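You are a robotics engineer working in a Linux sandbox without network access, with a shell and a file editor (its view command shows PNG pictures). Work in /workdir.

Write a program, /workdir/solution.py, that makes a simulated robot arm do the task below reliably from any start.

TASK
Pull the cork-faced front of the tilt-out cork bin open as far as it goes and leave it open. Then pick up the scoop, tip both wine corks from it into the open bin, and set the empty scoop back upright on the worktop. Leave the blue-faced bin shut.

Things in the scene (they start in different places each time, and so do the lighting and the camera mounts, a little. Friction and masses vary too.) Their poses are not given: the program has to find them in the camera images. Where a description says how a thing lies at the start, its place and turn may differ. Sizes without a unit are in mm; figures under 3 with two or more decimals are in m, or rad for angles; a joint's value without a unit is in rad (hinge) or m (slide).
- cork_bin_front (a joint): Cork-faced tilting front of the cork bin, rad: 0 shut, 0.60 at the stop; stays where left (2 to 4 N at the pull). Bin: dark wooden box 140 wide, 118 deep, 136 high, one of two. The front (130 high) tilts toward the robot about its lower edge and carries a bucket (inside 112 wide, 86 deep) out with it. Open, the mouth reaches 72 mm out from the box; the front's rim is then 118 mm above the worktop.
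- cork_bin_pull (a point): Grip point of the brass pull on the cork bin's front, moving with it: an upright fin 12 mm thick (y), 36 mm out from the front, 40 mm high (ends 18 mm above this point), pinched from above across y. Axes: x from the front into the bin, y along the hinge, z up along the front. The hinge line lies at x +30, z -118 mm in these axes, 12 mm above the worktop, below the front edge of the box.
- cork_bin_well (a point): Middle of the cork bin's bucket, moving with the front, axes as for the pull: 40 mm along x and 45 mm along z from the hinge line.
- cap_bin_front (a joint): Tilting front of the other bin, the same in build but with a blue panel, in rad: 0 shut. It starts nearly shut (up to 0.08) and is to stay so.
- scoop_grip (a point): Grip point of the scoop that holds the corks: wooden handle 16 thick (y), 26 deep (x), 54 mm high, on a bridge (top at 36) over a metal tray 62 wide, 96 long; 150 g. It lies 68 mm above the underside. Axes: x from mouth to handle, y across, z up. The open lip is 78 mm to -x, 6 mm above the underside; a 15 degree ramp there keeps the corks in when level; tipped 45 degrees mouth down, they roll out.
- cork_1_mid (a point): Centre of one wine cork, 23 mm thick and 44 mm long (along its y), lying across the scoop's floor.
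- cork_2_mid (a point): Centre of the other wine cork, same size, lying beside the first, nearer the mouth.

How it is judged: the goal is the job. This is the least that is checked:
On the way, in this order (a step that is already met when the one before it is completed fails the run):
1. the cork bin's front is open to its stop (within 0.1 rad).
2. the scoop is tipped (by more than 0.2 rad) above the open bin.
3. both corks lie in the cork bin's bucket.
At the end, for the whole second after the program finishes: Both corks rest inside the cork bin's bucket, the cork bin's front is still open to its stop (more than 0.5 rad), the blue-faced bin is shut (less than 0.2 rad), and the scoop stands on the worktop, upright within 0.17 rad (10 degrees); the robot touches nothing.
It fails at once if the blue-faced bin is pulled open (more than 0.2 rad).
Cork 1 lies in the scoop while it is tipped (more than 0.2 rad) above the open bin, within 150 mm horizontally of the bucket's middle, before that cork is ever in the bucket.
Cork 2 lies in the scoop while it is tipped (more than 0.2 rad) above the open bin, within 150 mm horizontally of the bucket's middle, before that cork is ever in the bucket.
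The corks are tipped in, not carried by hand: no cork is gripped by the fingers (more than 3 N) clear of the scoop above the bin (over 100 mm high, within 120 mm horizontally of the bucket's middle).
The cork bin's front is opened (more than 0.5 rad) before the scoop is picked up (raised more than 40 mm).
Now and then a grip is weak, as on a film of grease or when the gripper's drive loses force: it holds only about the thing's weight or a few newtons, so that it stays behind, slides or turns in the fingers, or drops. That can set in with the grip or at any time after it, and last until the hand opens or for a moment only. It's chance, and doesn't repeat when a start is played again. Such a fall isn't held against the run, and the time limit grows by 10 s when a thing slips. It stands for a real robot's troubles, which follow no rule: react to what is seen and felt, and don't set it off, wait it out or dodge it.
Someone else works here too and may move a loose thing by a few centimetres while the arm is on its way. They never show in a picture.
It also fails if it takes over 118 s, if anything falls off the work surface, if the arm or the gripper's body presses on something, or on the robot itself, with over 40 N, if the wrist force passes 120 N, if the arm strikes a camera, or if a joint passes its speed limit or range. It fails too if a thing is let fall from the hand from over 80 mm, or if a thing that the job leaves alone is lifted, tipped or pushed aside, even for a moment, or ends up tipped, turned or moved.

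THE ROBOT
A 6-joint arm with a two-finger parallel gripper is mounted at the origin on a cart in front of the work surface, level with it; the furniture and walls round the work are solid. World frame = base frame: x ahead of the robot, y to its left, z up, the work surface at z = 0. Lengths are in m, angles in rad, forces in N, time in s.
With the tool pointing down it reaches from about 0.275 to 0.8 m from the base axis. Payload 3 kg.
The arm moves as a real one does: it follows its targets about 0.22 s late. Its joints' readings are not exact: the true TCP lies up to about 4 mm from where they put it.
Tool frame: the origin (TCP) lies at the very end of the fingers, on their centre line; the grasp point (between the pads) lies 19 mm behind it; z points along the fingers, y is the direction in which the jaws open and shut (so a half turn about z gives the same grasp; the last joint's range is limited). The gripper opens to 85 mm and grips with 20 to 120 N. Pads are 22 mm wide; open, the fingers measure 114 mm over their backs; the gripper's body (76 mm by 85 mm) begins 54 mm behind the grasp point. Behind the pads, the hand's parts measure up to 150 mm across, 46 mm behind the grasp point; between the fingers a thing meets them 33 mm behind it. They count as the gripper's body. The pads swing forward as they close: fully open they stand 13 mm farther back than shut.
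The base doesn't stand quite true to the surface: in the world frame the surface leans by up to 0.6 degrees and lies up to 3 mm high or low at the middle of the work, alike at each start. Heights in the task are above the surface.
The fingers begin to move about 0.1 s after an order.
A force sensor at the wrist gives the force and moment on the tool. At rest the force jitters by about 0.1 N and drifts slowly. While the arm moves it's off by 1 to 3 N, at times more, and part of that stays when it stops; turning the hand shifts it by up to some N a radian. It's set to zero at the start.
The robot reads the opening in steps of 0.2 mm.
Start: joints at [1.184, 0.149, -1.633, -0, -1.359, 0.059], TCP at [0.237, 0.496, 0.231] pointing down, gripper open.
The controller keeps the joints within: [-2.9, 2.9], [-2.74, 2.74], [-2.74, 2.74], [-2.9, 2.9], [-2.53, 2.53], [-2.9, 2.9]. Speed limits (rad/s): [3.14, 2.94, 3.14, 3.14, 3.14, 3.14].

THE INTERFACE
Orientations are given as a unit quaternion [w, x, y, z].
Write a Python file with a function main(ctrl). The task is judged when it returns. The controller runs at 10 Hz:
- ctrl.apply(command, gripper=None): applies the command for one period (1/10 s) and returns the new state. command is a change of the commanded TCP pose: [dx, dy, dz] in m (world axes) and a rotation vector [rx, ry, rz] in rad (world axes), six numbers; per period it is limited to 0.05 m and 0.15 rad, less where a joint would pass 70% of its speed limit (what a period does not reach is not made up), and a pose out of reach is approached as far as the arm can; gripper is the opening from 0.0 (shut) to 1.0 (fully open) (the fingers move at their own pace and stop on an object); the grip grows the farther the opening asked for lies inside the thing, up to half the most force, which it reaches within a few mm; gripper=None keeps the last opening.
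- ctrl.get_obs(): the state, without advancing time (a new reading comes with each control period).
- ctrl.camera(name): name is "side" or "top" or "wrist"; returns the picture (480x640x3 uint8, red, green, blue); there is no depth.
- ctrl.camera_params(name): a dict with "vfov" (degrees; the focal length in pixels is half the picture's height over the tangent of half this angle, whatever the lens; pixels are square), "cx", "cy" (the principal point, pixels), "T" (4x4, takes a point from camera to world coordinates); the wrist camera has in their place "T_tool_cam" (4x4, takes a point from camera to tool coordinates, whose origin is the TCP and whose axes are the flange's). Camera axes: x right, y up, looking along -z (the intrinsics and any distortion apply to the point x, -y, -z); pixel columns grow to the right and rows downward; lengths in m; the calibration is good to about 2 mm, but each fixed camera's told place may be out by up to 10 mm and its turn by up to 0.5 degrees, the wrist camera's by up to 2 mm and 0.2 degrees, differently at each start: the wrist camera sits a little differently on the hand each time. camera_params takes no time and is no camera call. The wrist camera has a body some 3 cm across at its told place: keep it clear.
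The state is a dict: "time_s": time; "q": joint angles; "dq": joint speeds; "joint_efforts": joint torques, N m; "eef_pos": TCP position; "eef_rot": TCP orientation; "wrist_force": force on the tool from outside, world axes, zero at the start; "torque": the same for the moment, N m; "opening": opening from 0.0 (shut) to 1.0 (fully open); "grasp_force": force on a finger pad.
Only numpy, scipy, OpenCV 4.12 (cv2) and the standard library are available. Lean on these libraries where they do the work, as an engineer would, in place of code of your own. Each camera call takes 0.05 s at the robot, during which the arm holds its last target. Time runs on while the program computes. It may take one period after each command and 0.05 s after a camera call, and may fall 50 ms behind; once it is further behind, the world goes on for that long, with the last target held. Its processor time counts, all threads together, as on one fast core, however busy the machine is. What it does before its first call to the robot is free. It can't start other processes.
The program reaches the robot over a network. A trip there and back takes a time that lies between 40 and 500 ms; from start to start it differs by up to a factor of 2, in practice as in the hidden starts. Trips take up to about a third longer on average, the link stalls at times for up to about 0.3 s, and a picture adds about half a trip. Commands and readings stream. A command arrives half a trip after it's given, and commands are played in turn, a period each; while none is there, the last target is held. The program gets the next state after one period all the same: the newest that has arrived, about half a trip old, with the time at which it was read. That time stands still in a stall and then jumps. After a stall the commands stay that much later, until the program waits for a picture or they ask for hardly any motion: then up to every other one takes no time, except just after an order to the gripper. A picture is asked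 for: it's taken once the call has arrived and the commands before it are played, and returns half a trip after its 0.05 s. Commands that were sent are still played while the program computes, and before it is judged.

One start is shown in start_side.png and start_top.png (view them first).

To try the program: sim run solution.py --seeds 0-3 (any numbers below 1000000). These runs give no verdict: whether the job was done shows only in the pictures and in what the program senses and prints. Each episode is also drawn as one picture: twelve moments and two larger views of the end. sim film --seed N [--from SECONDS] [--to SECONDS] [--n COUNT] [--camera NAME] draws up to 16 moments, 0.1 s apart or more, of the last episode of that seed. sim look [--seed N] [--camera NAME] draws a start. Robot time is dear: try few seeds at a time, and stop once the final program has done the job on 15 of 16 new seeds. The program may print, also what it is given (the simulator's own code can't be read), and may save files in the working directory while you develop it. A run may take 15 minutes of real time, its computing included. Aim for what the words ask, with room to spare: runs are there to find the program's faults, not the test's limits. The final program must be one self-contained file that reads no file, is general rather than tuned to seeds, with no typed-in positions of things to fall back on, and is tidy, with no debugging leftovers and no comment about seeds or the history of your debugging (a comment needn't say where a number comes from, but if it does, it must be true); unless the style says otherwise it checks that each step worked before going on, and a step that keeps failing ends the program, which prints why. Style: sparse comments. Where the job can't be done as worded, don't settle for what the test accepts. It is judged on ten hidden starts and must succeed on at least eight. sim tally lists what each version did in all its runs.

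View /workdir/start_side.png

View /workdir/start_top.png

```bash
cd /workdir; ls -la; sim --help; sim run --help; sim look --help; sim film --help; nproc; python3 -c "import cv2,scipy;print(cv2.__version__,scipy.__version__)"; python3 -c "import matplotlib"
```

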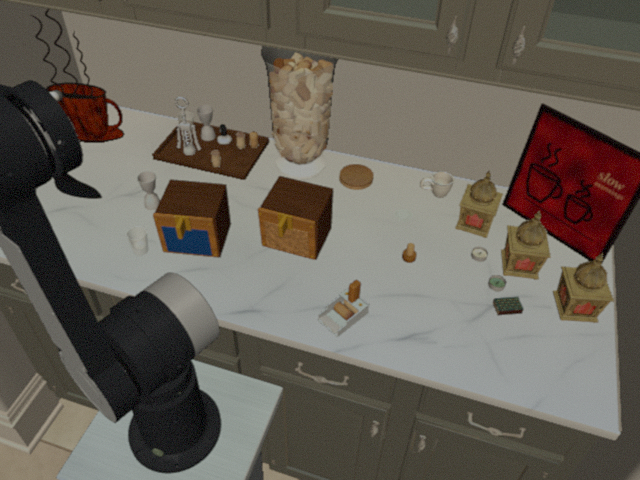

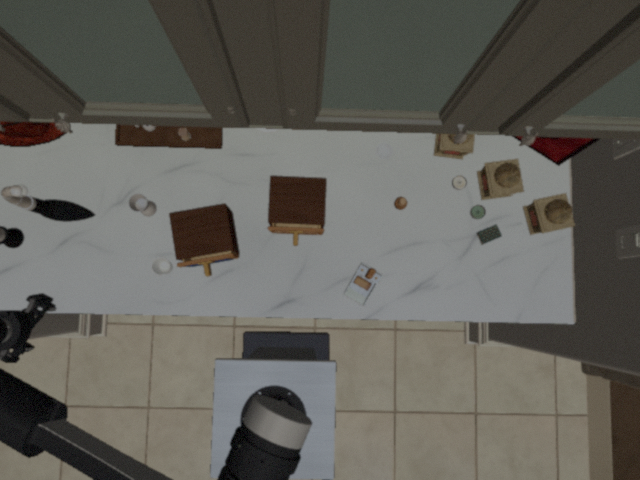

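```text
total 964
drwxr-xr-x  3 agent agent   4096 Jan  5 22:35 .
drwxr-xr-x 23 root  root    4096 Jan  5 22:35 ..
drwxr-xr-x  2 agent agent   4096 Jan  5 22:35 pics
-rw-r--r--  1 agent agent 531327 Jan  1  1970 start_side.png
-rw-r--r--  1 agent agent 442274 Jan  1  1970 start_top.png
usage: sim [-h] {run,look,film,tally} ...

positional arguments:
  {run,look,film,tally}

options:
  -h, --help            show this help message and exit
usage: sim run [-h] [--seeds SEEDS] [--film] program

positional arguments:
  program

options:
  -h, --help     show this help message and exit
  --seeds SEEDS
  --film
usage: sim look [-h] [--seed SEED] [--camera CAMERA]

options:
  -h, --help       show this help message and exit
  --seed SEED
  --camera CAMERA
usage: sim film [-h] [--seed SEED] [--from START] [--to STOP] [--n N]
                [--camera CAMERA]

options:
  -h, --help       show this help message and exit
  --seed SEED
  --from START
  --to STOP
  --n N
  --camera CAMERA
4
4.12.0 1.16.1
Traceback (most recent call last):
  File "<string>", line 1, in <module>
    import matplotlib
ModuleNotFoundError: No module named 'matplotlib'
```

```bash
cd /workdir; for s in 0 1 2 3 4 5 6 7 8 9 10 11; do sim look --seed $s --camera top; done; sim look --seed 0 --camera wrist; sim look --seed 1; ls pics; sim tally
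```

```text
picture: /workdir/pics/look_1.png
picture: /workdir/pics/look_2.png
picture: /workdir/pics/look_3.png
picture: /workdir/pics/look_4.png
picture: /workdir/pics/look_5.png
picture: /workdir/pics/look_6.png
picture: /workdir/pics/look_7.png
picture: /workdir/pics/look_8.png
picture: /workdir/pics/look_9.png
picture: /workdir/pics/look_10.png
picture: /workdir/pics/look_11.png
picture: /workdir/pics/look_12.png
picture: /workdir/pics/look_13.png
picture: /workdir/pics/look_14.png
look_1.png
look_10.png
look_11.png
look_12.png
look_13.png
look_14.png
look_2.png
look_3.png
look_4.png
look_5.png
look_6.png
look_7.png
look_8.png
look_9.png
no runs yet
```

```bash
cd /workdir; cat > mont.py <<'E'
import cv2,sys,numpy as np
def mont(ims,c):
    h,w=ims[0].shape[:2]
    ims=list(ims)+[np.zeros_like(ims[0])]*((-len(ims))%c)
    return np.vstack([np.hstack(ims[i:i+c]) for i in range(0,len(ims),c)])
if __name__=='__main__':
    cv2.imwrite(sys.argv[1],mont([cv2.imread(f) for f in sys.argv[3:]],int(sys.argv[2])))
E
python3 -c "
from mont import *
ims=[cv2.imread(f'pics/look_{i}.png') for i in range(1,13)];print(ims[0].shape)
cv2.imwrite('m.png',mont([i[100:350] for i in ims],3))"
```

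View /workdir/m.png

View /workdir/pics/look_13.png

```text
(480, 640, 3)
```

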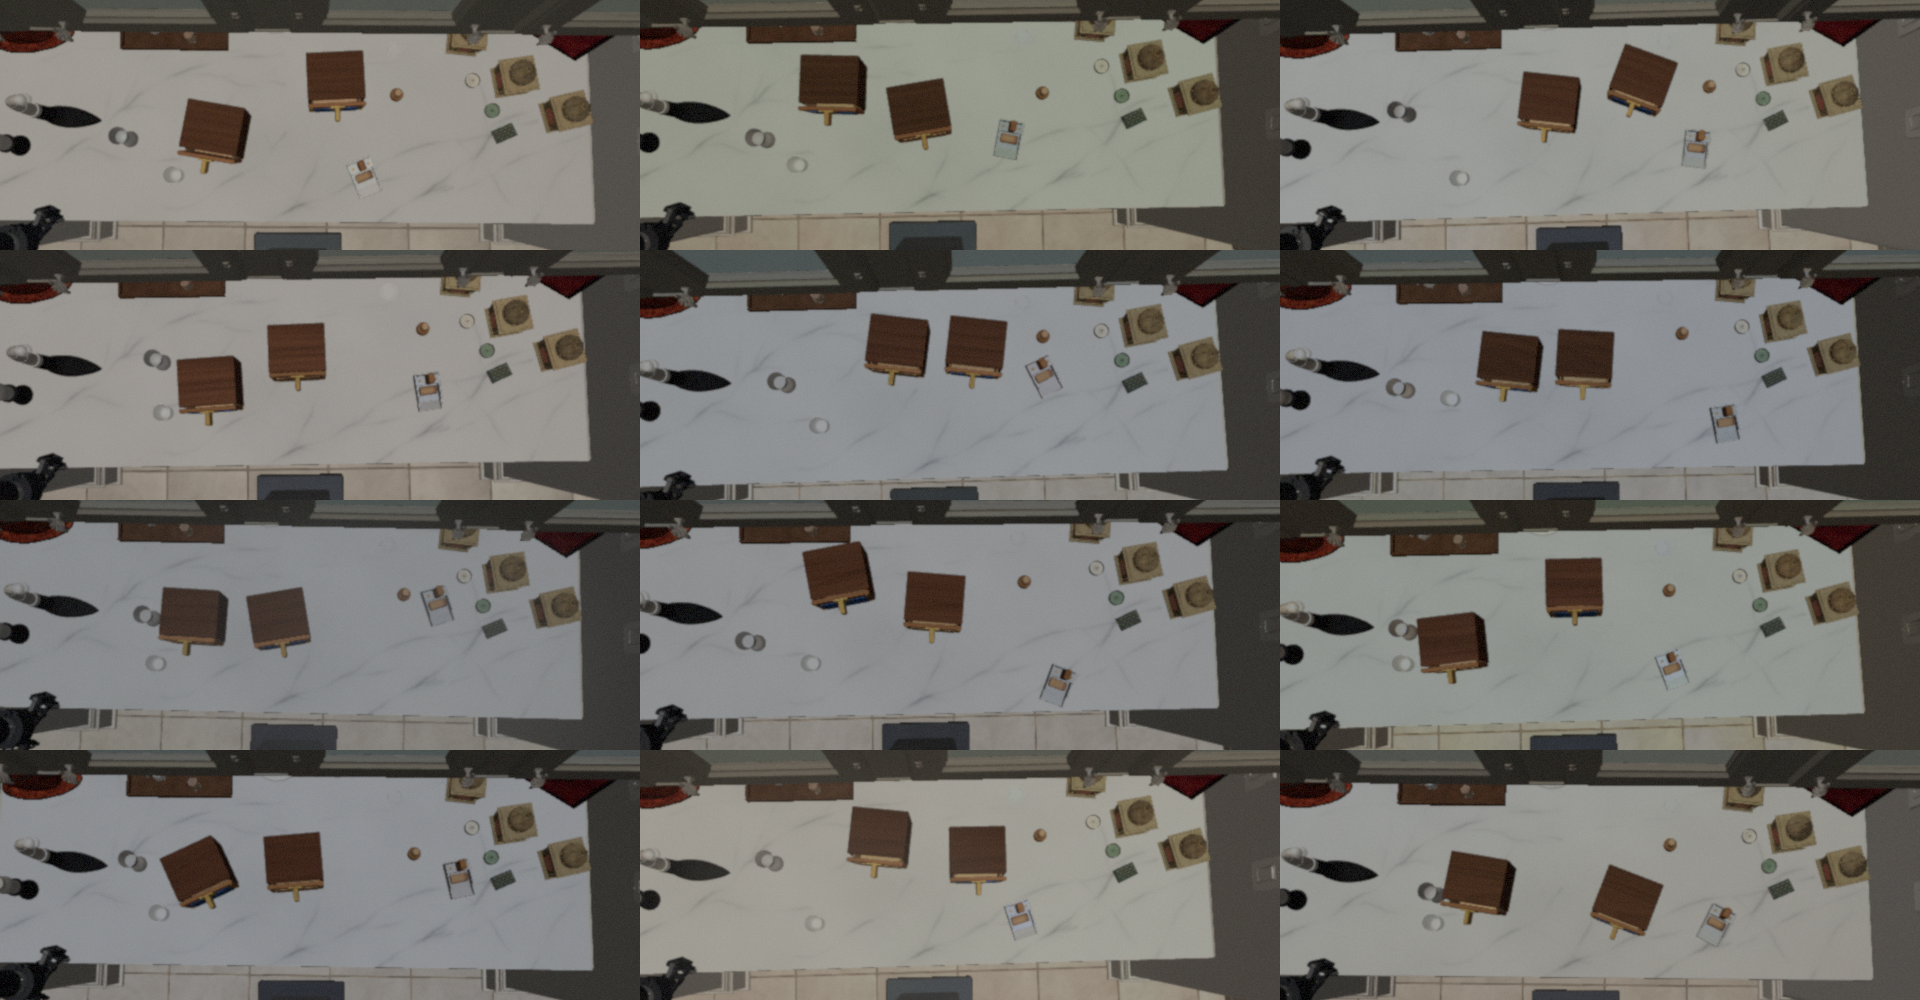

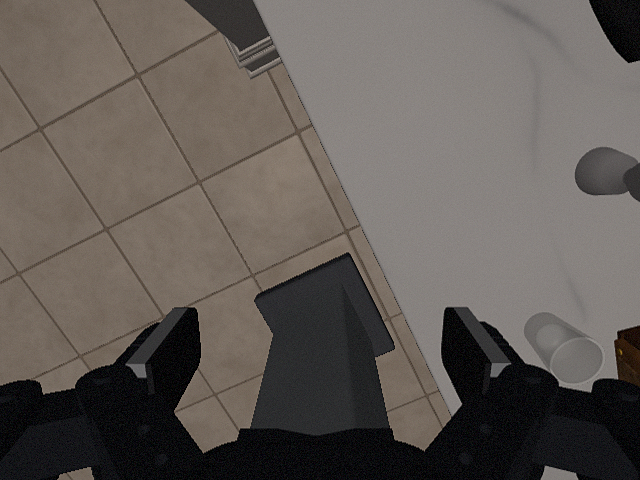

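```bash
cd /workdir; mkdir -p d; cat > probe.py <<'E'
import numpy as np,cv2,pickle,time,os
def main(ctrl):
    o=ctrl.get_obs()
    P={n:ctrl.camera_params(n) for n in('side','top','wrist')}
    I={n:ctrl.camera(n) for n in P}
    k=int(abs(P['top']['T'][0][3])*1e7)
    print(k,o,P,ctrl.get_obs()['time_s'])
    pickle.dump((o,P,I),open(f'd/start_{k}.pkl','wb'))
E
sim run probe.py --seeds 0-1; ls d
```

```text
seed 0: ran (3.59 s)
  peaks (forces smoothed over 0.04 s; joint_speed as a share of its limit): {'wrist_N': 0.03, 'joint_speed': 0.0}
  printed:
    3595214 {'time_s': 0.0, 'q': array([ 1.18389127e+00,  1.49601761e-01, -1.63351178e+00,  8.74288770e-05,
           -1.35949838e+00,  5.88573940e-02]), 'dq': array([ 1.11377563e-03, -5.14860976e-04, -2.19966143e-03, -7.59819545e-04,
           -1.34333035e-03, -7.28260350e-05]), 'joint_efforts': array([-1.59220124e-01, -3.48567266e+01,  2.01319603e+01, -7.33947487e-01,
           -1.67019113e-02,  1.20034715e-02]), 'eef_pos': array([0.2370238 , 0.4960472 , 0.23076791]), 'eef_rot': array([ 2.61938173e-04,  8.45920257e-01,  5.33309157e-01, -4.39255543e-04]), 'wrist_force': array([0., 0., 0.]), 'torque': array([-6.11647058e-05, -8.60606952e-04,  5.20590095e-04]), 'grasp_force': 0.0, 'opening': 0.9997189695550351} {'side': {'vfov': 44.09465931591057, 'cx': 311.26513131701597, 'cy': 228.57424741652648, 'T': array([[ 0.28940174,  0.69442387, -0.65880355, -0.4180035 ],
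           [-0.95679899,  0.18975097, -0.22029586, -0.39514041],
           [-0.02797009,  0.69409658,  0.71933832,  1.05122183],
           [ 0.        ,  0.        ,  0.        ,  1.        ]])}, 'top': {'vfov': 47.9538203607542, 'cx': 317.3113026568173, 'cy': 238.6444568360753, 'T': array([[-1.87305528e-04,  9.96241850e-01, -8.66149024e-02,
             3.59521474e-01],
           [-9.99978582e-01, -7.53249589e-04, -6.50138985e-03,
            -8.56040923e-02],
           [-6.54219929e-03,  8.66118295e-02,  9.96220654e-01,
             1.42048906e+00],
           [ 0.00000000e+00,  0.00000000e+00,  0.00000000e+00,
             1.00000000e+00]])}, 'wrist': {'vfov': 61.21073687081461, 'cx': 328.5738462845314, 'cy': 239.77548446420877, 'T_tool_cam': array([[-3.84790674e-04,  9.63061280e-01,  2.69282052e-01,
             6.72086554e-02],
           [ 9.99999912e-01,  3.25776539e-04,  2.63841833e-04,
             3.86406121e-03],
           [ 1.66370078e-04,  2.69282129e-01, -9.63061321e-01,
            -1.42155924e-01],
           [ 0.00000000e+00,  0.00000000e+00,  0.00000000e+00,
             1.00000000e+00]])}} 2.075
seed 1: ran (2.63 s)
  peaks (forces smoothed over 0.04 s; joint_speed as a share of its limit): {'wrist_N': 0.03, 'joint_speed': 0.0}
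  printed:
    3543075 {'time_s': 0.0, 'q': array([ 1.18391109e+00,  1.49619925e-01, -1.63353942e+00,  6.77002970e-05,
           -1.35949279e+00,  5.89098188e-02]), 'dq': array([-2.77546195e-04,  4.65923874e-04, -1.90291647e-03, -6.19359641e-06,
            2.52828399e-03,  1.68270259e-03]), 'joint_efforts': array([-1.52740639e-01, -3.48959080e+01,  2.01467488e+01, -7.29510147e-01,
            1.63161057e-02,  2.78764393e-02]), 'eef_pos': array([0.23701563, 0.49603967, 0.2307453 ]), 'eef_rot': array([ 2.81498744e-04,  8.45927837e-01,  5.33297115e-01, -4.49976307e-04]), 'wrist_force': array([0., 0., 0.]), 'torque': array([0.00997492, 0.00664957, 0.00375866]), 'grasp_force': 0.0, 'opening': 0.9997189695550351} {'side': {'vfov': 44.09465931591057, 'cx': 311.26513131701597, 'cy': 228.57424741652648, 'T': array([[ 0.28804896,  0.71133437, -0.64111716, -0.40017711],
           [-0.9574987 ,  0.20347761, -0.2044336 , -0.39075246],
           [-0.01496767,  0.67275573,  0.73971325,  1.07484121],
           [ 0.        ,  0.        ,  0.        ,  1.        ]])}, 'top': {'vfov': 47.9538203607542, 'cx': 317.3113026568173, 'cy': 238.6444568360753, 'T': array([[-0.01913854,  0.99786627, -0.06242298,  0.35430757],
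           [-0.99980325, -0.01942651, -0.0040095 , -0.09472374],
           [-0.0052136 ,  0.06233396,  0.99804173,  1.41278574],
           [ 0.        ,  0.        ,  0.        ,  1.        ]])}, 'wrist': {'vfov': 61.21073687081461, 'cx': 328.5738462845314, 'cy': 239.77548446420877, 'T_tool_cam': array([[-3.84790674e-04,  9.63061280e-01,  2.69282052e-01,
             6.72087303e-02],
           [ 9.99999912e-01,  3.25776539e-04,  2.63841833e-04,
             3.86312697e-03],
           [ 1.66370078e-04,  2.69282129e-01, -9.63061321e-01,
            -1.42155015e-01],
           [ 0.00000000e+00,  0.00000000e+00,  0.00000000e+00,
             1.00000000e+00]])}} 1.2083
2 run
start_3543075.pkl
start_3595214.pkl
```

```bash
cd /workdir; python3 -c "
from mont import *
import pickle
o,P,I=pickle.load(open('d/start_3595214.pkl','rb'))
cv2.imwrite('m.png',mont([cv2.resize(I[n][:,:,::-1],None,fx=2,fy=2,interpolation=cv2.INTER_CUBIC)[:760] for n in ('side','top')],1))"
```

View /workdir/m.png

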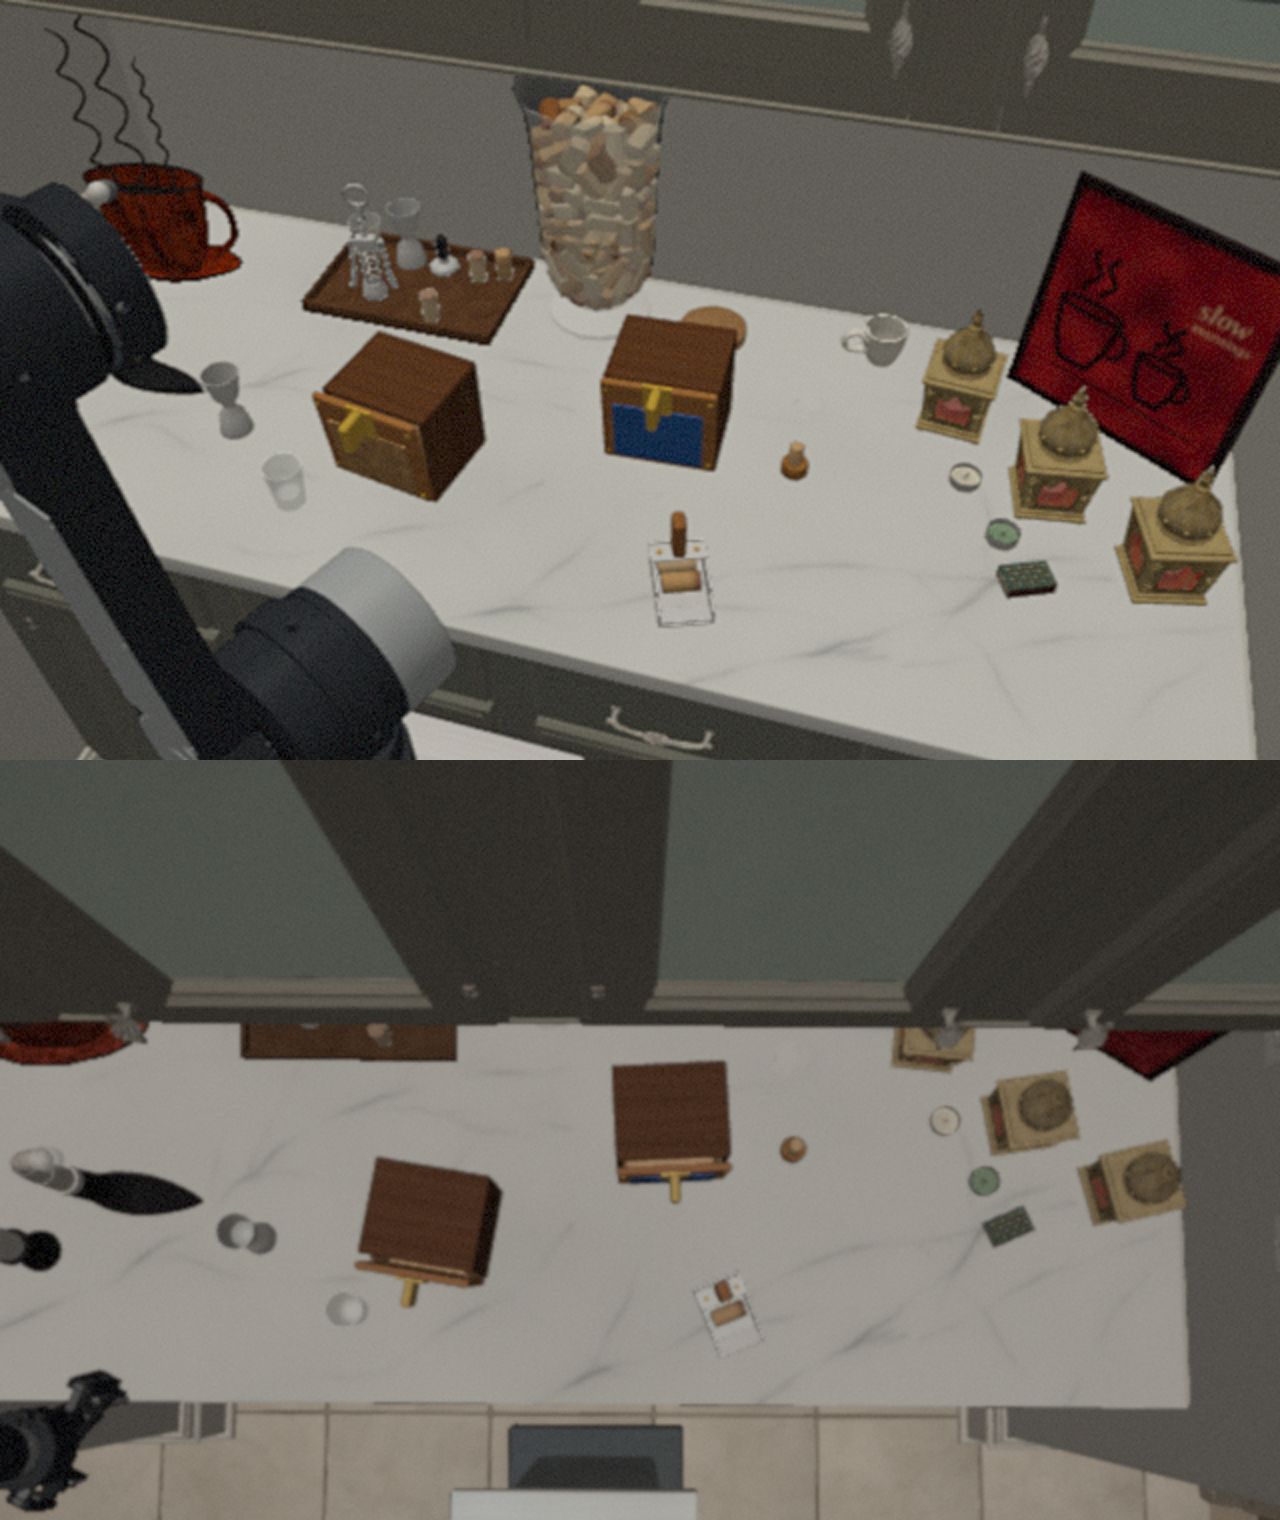

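```bash
cd /workdir; cat > geo.py <<'E'
import numpy as np,pickle,cv2
from scipy.spatial.transform import Rotation as Rot
class Cam:
    def __init__(s,p,o=None):
        s.f=240/np.tan(np.radians(p['vfov'])/2); s.c=np.array([p['cx'],p['cy']])
        if 'T' in p: s.T=np.array(p['T'])
        else:
            T=np.eye(4);T[:3,:3]=Rot.from_quat(o['eef_rot'],scalar_first=True).as_matrix();T[:3,3]=o['eef_pos'];s.T=T@p['T_tool_cam']
        s.R=s.T[:3,:3]@np.diag([1,-1,-1]);s.p=s.T[:3,3]
    def ray(s,uv):
        d=s.R@np.r_[(np.array(uv)-s.c)/s.f,1];return d/np.linalg.norm(d)
    def at(s,uv,z):
        d=s.ray(uv);return s.p+d*(z-s.p[2])/d[2]
    def proj(s,X):
        x=(np.array(X)-s.p)@s.R;return x[...,:2]/x[...,2:]*s.f+s.c
def tri(*a):
    A=0;b=0
    for c,uv in a:
        d=c.ray(uv);M=np.eye(3)-np.outer(d,d);A=A+M;b=b+M@c.p
    X=np.linalg.solve(A,b);return X.round(4),[np.round(c.proj(X)-uv,1) for c,uv in a]
E
python3 -c "
from geo import *
o,P,I=pickle.load(open('d/start_3595214.pkl','rb'))
S,T=Cam(P['side']),Cam(P['top'])
def t(n,a,b):print(n,tri((S,np.array(a)/2-.25),(T,(np.array(b)-[0,760])/2-.25)))
t('knob',(901,42),(948,1033));t('knob',(1036,55),(1090,1036))
t('blue bl',(626,317),(612,1066));t('blue br',(737,328),(725,1062));t('cork bl',(380,333),(376,1158));t('cork br',(474,364),(489,1177))
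t('handle',(679,517),(724,1291));t('pull',(348,425),(407,1300));t('jig',(220,374),(234,1230));t('glass',(283,468),(343,1309));t('lant',(1082,392),(1062,1104));t('stopper',(797,446),(795,1146));t('knife',(202,388),(202,1201))
for u in(0,320,590):print(T.at((u,322),0))
"
```

```text
knob (array([ 0.6038, -0.3337,  0.5451]), [array([ 2.6, -0.8]), array([-2.8,  0.9])])
knob (array([ 0.6001, -0.4489,  0.549 ]), [array([ 2.7, -1. ]), array([-2.9,  0.8])])
blue bl (array([ 0.6857, -0.0433,  0.1056]), [array([ 2.2, -0.3]), array([-2.1,  0.8])])
blue br (array([ 0.6884, -0.1834,  0.1157]), [array([ 1.8, -0.3]), array([-1.7,  0.6])])
cork bl (array([0.5711, 0.2438, 0.1097]), [array([ 1.1, -0. ]), array([-1. ,  0.4])])
cork br (array([0.5464, 0.1061, 0.1116]), [array([ 1.9, -0.1]), array([-1.7,  0.7])])
handle (array([ 0.4087, -0.1842,  0.0737]), [array([ 1.7, -0.2]), array([-1.4,  0.5])])
pull (array([0.3963, 0.1985, 0.1272]), [array([ 1.1, -0. ]), array([-1. ,  0.5])])
jig (array([0.4858, 0.4305, 0.0718]), [array([1.2, 0. ]), array([-1. ,  0.5])])
glass (array([0.3875, 0.2996, 0.0376]), [array([0.9, 0. ]), array([-0.7,  0.4])])
lant (array([ 0.6265, -0.5783,  0.1603]), [array([ 1.6, -0.4]), array([-1.5,  0.4])])
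stopper (array([ 0.6   , -0.2817,  0.0229]), [array([ 1.7, -0.3]), array([-1.5,  0.5])])
knife (array([ 0.5319,  0.5083, -0.0119]), [array([1.8, 0.1]), array([-1.6,  0.8])])
[0.26466528 0.7542122  0.        ]
[ 0.2648735  -0.08330318  0.        ]
[ 0.26504794 -0.78496663  0.        ]
```

```bash
cd /workdir; cat > probe.py <<'E'
import numpy as np,cv2,pickle,time,os
from scipy.spatial.transform import Rotation as Rot
def RR(yaw,t): return Rot.from_euler('ZYX',[yaw,-t,np.pi])
def main(ctrl):
    o=ctrl.get_obs()
    P={n:ctrl.camera_params(n) for n in('side','top','wrist')}
    log=[];shots=[]
    st=dict(p=o['eef_pos'].copy(),R=Rot.from_quat(o['eef_rot'],scalar_first=True))
    def go(p,R,g=None):
        d=np.array(p)-st['p'];r=(R*st['R'].inv()).as_rotvec()
        n=int(max(np.linalg.norm(d)/.015,np.linalg.norm(r)/.05,4))
        s=np.diff(.5-.5*np.cos(np.linspace(0,np.pi,n+1)))
        for k in s: log.append(ctrl.apply(np.r_[d*k,r*k],g))
        for k in range(8): log.append(ctrl.apply(np.zeros(6)))
        st.update(p=np.array(p),R=R)
        im={n:ctrl.camera(n) for n in P};o=ctrl.get_obs();shots.append((o,im))
        print(round(o['time_s'],2),o['q'].round(2),(o['eef_pos']-p).round(4),o['wrist_force'].round(1))
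    go([.36,.2,.25],RR(0,.0))
    go([.39,.2,.21],RR(-.17,.3),.5)
    go([.42,.1,.24],RR(.4,.5),1)
    go([.47,-.1,.24],RR(0,.4))
    go([.37,-.18,.2],RR(-.3,.2))
    go([.385,-.19,.13],RR(.35,0))
    go([.37,-.19,.12],RR(.35,.5))
    go([.39,-.15,.12],RR(-1.2,.5))
    pickle.dump((P,log,shots),open(f'd/p0.pkl','wb'))
E
sim run probe.py --seeds 0;  python3 -c "
from mont import *
import pickle
P,log,S=pickle.load(open('d/p0.pkl','rb'))
cv2.imwrite('m.png',mont([i['wrist'][:,:,::-1] for o,i in S]+[S[3][1]['side'][:,:,::-1]],3))"
```

View /workdir/m.png

```text
seed 0: ran (37.54 s)
  peaks (forces smoothed over 0.04 s; joint_speed as a share of its limit): {'wrist_N': 0.81, 'joint_speed': 0.62}
  printed:
    5.11 [ 0.59 -0.23 -1.97 -0.   -1.41  0.59] [0.0003 0.     0.0006] [ 0.4 -0.3  0. ]
    8.73 [ 0.71 -0.33 -2.18 -0.26 -1.11  0.98] [0.0001 0.0002 0.0005] [ 0.5 -0.5  0.2]
    13.03 [ 0.26 -0.62 -2.32  0.08 -0.95 -0.17] [-0.      0.0002  0.0004] [ 0.2 -0.1  0.2]
    17.43 [-0.19 -0.37 -2.13  0.09 -0.99 -0.23] [0.0001 0.0002 0.0005] [ 0.5 -0.4  0.1]
    21.28 [-0.39 -0.39 -2.2   0.02 -1.13 -0.09] [0.0001 0.0002 0.0006] [ 0.6 -0.4  0.3]
    25.62 [-0.38 -0.08 -2.08  0.   -1.14 -0.73] [0.0001 0.0002 0.0005] [ 0.3 -0.5 -0.1]
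    29.91 [-0.74 -0.3  -2.32  0.55 -0.95 -1.38] [0.0001 0.0002 0.0005] [ 0.3 -0.1  0.3]
    36.0 [ 0.05 -0.29 -2.42 -0.6  -0.93  1.6 ] [0.0001 0.0002 0.0005] [ 0.1 -1.3  0.5]
seed 0 drawn, picture: /workdir/pics/film_3_0.png
1 run
```

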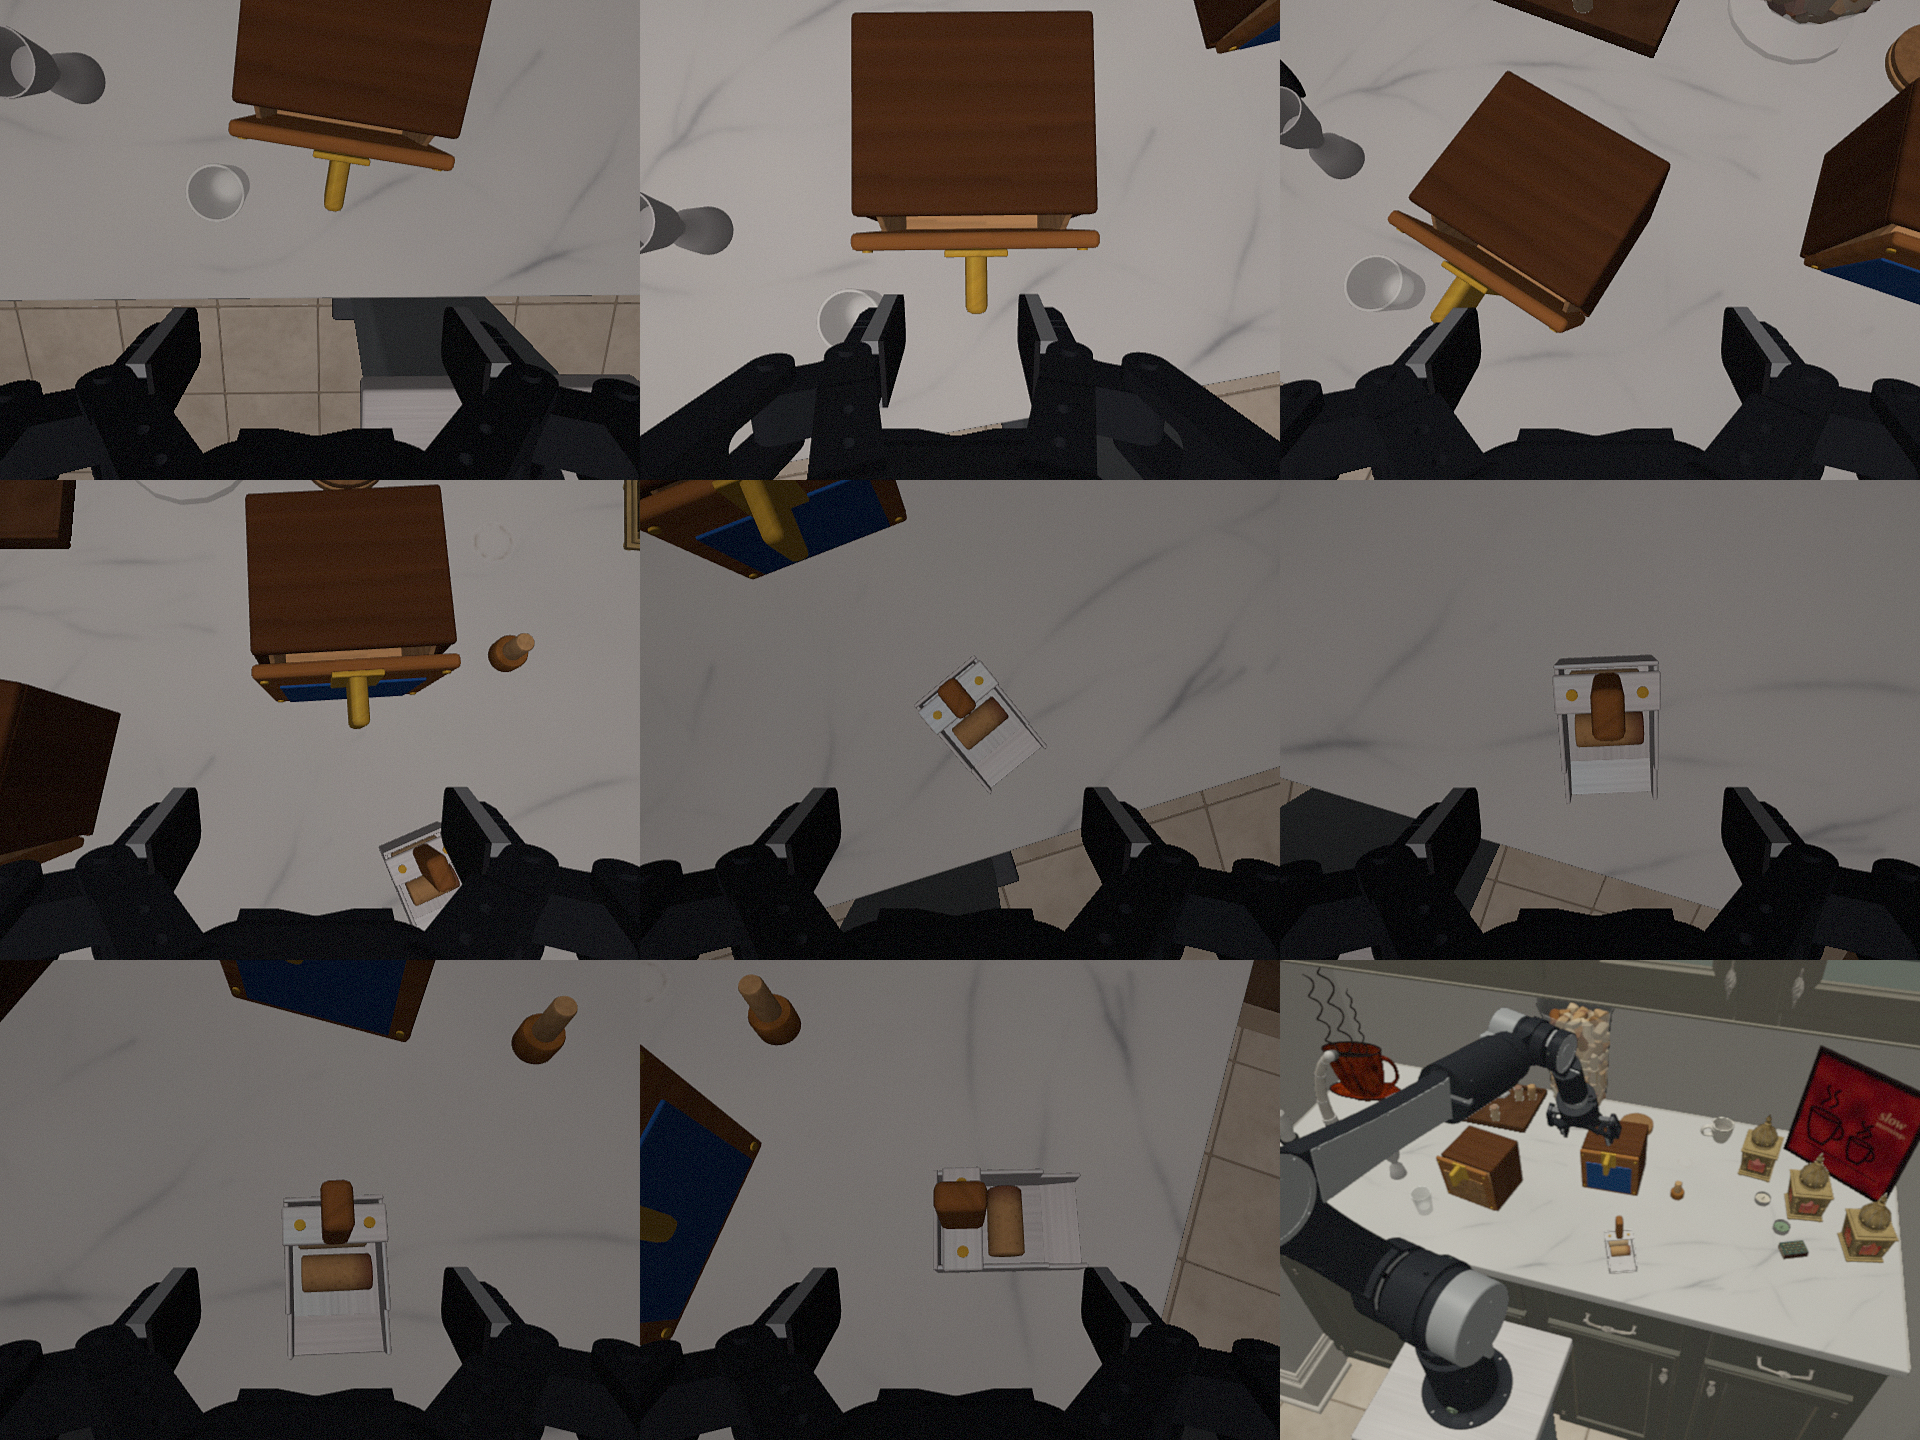

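```bash
cd /workdir; cat > kin.py <<'E'
from geo import *
from scipy.optimize import least_squares
import itertools
P,log,S=pickle.load(open('d/p0.pkl','rb'))
Q=np.array([o['q'] for o in log]);X=np.array([o['eef_pos'] for o in log]);RO=Rot.from_quat([o['eef_rot'] for o in log],scalar_first=True)
ax='zyyzyz'
def rots(Q,sg):
    R=Rot.identity(len(Q));out=[]
    for i in range(6): R=R*Rot.from_euler(ax[i],sg[i]*Q[:,i]);out.append(R)
    return out
best=[]
for sg in itertools.product([1,-1],repeat=6):
    E=rots(Q,sg)[-1].inv()*RO;best.append(((E*E.mean().inv()).magnitude().max(),sg,E.mean().as_rotvec()))
best.sort(key=lambda b:b[0]);print(best[:2])
sg=best[0][1];R=[r.as_matrix() for r in rots(Q,sg)]
cols={'h':np.tile([0,0,1.],(len(Q),1)),'x1':R[0][:,:,0],'y1':R[0][:,:,1],'x2':R[1][:,:,0],'z2':R[1][:,:,2],'x3':R[2][:,:,0],'z3':R[2][:,:,2],'x4':R[3][:,:,0],'y4':R[3][:,:,1],'x5':R[4][:,:,0],'z5':R[4][:,:,2]}
A=np.stack([c.ravel() for c in cols.values()],1);s=np.linalg.lstsq(A,X.ravel(),rcond=None)[0];print(dict(zip(cols,s.round(4))),abs(A@s-X.ravel()).max())
C=[Cam(P['wrist'],o) for o,i in S]
def t(n,*a):print(n,tri(*[(C[u//640+3*(v//480)],(u%640,v%480)) for u,v in a]))
t('rivL',(937,715),(1571,695),(300,1225));t('rivR',(979,681),(1643,692),(369,1222),(963,1251))
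t('fl',(232,100),(852,215),(1409,197));t('fr',(460,138),(1097,212),(1588,316));t('bl',(851,13),(1507,71));t('br',(1093,11),(1670,164))
E
python3 kin.py; python3 -c "
from mont import *
import pickle
P,log,S=pickle.load(open('d/p0.pkl','rb'))
def c(k,u,v,r=110):return cv2.resize(cv2.convertScaleAbs(S[k][1]['wrist'][v-r:v+r,u-r:u+r,::-1],alpha=1.7),(660,660),interpolation=cv2.INTER_CUBIC)
cv2.imwrite('m.png',mont([c(4,340,240),c(5,330,245),c(6,338,310),c(7,365,260),c(1,335,230,140),c(3,355,170,140)],3))"
```

View /workdir/m.png

```text
[(np.float64(6.079278281636095e-16), (1, 1, -1, 1, -1, 1), array([1.65060554e-17, 0.00000000e+00, 3.14159265e+00])), (np.float64(0.553132677797386), (1, -1, 1, 1, 1, 1), array([-0.8545121 ,  0.00391758,  3.02314375]))]
{'h': np.float64(0.283), 'x1': np.float64(0.0), 'y1': np.float64(0.0181), 'x2': np.float64(0.0), 'z2': np.float64(0.3768), 'x3': np.float64(0.0), 'z3': np.float64(0.5043), 'x4': np.float64(-0.0), 'y4': np.float64(-0.0504), 'x5': np.float64(-0.0), 'z5': np.float64(0.3186)} 9.43689570931383e-16
rivL (array([ 0.3944, -0.1663,  0.0379]), [array([ 0.9, -0.8]), array([-0.8,  0.1]), array([-0.8, -0. ])])
rivR (array([ 0.4069, -0.1959,  0.0245]), [array([-9.5,  6.7]), array([-19.2,  -3.9]), array([-17.3,   4.1]), array([  1.4, -50.7])])
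fl (array([0.4434, 0.2551, 0.1325]), [array([-0.6, -0.6]), array([ 0.6, -0.5]), array([-0.5,  0.7])])
fr (array([0.4201, 0.1105, 0.1185]), [array([-1. ,  0.3]), array([1.5, 2.2]), array([ 0.9, -2.3])])
bl (array([0.5593, 0.2367, 0.1327]), [array([0.6, 1.3]), array([ 0. , -1.1])])
br (array([0.5352, 0.0986, 0.136 ]), [array([0.1, 0.6]), array([ 0.1, -0.5])])
```

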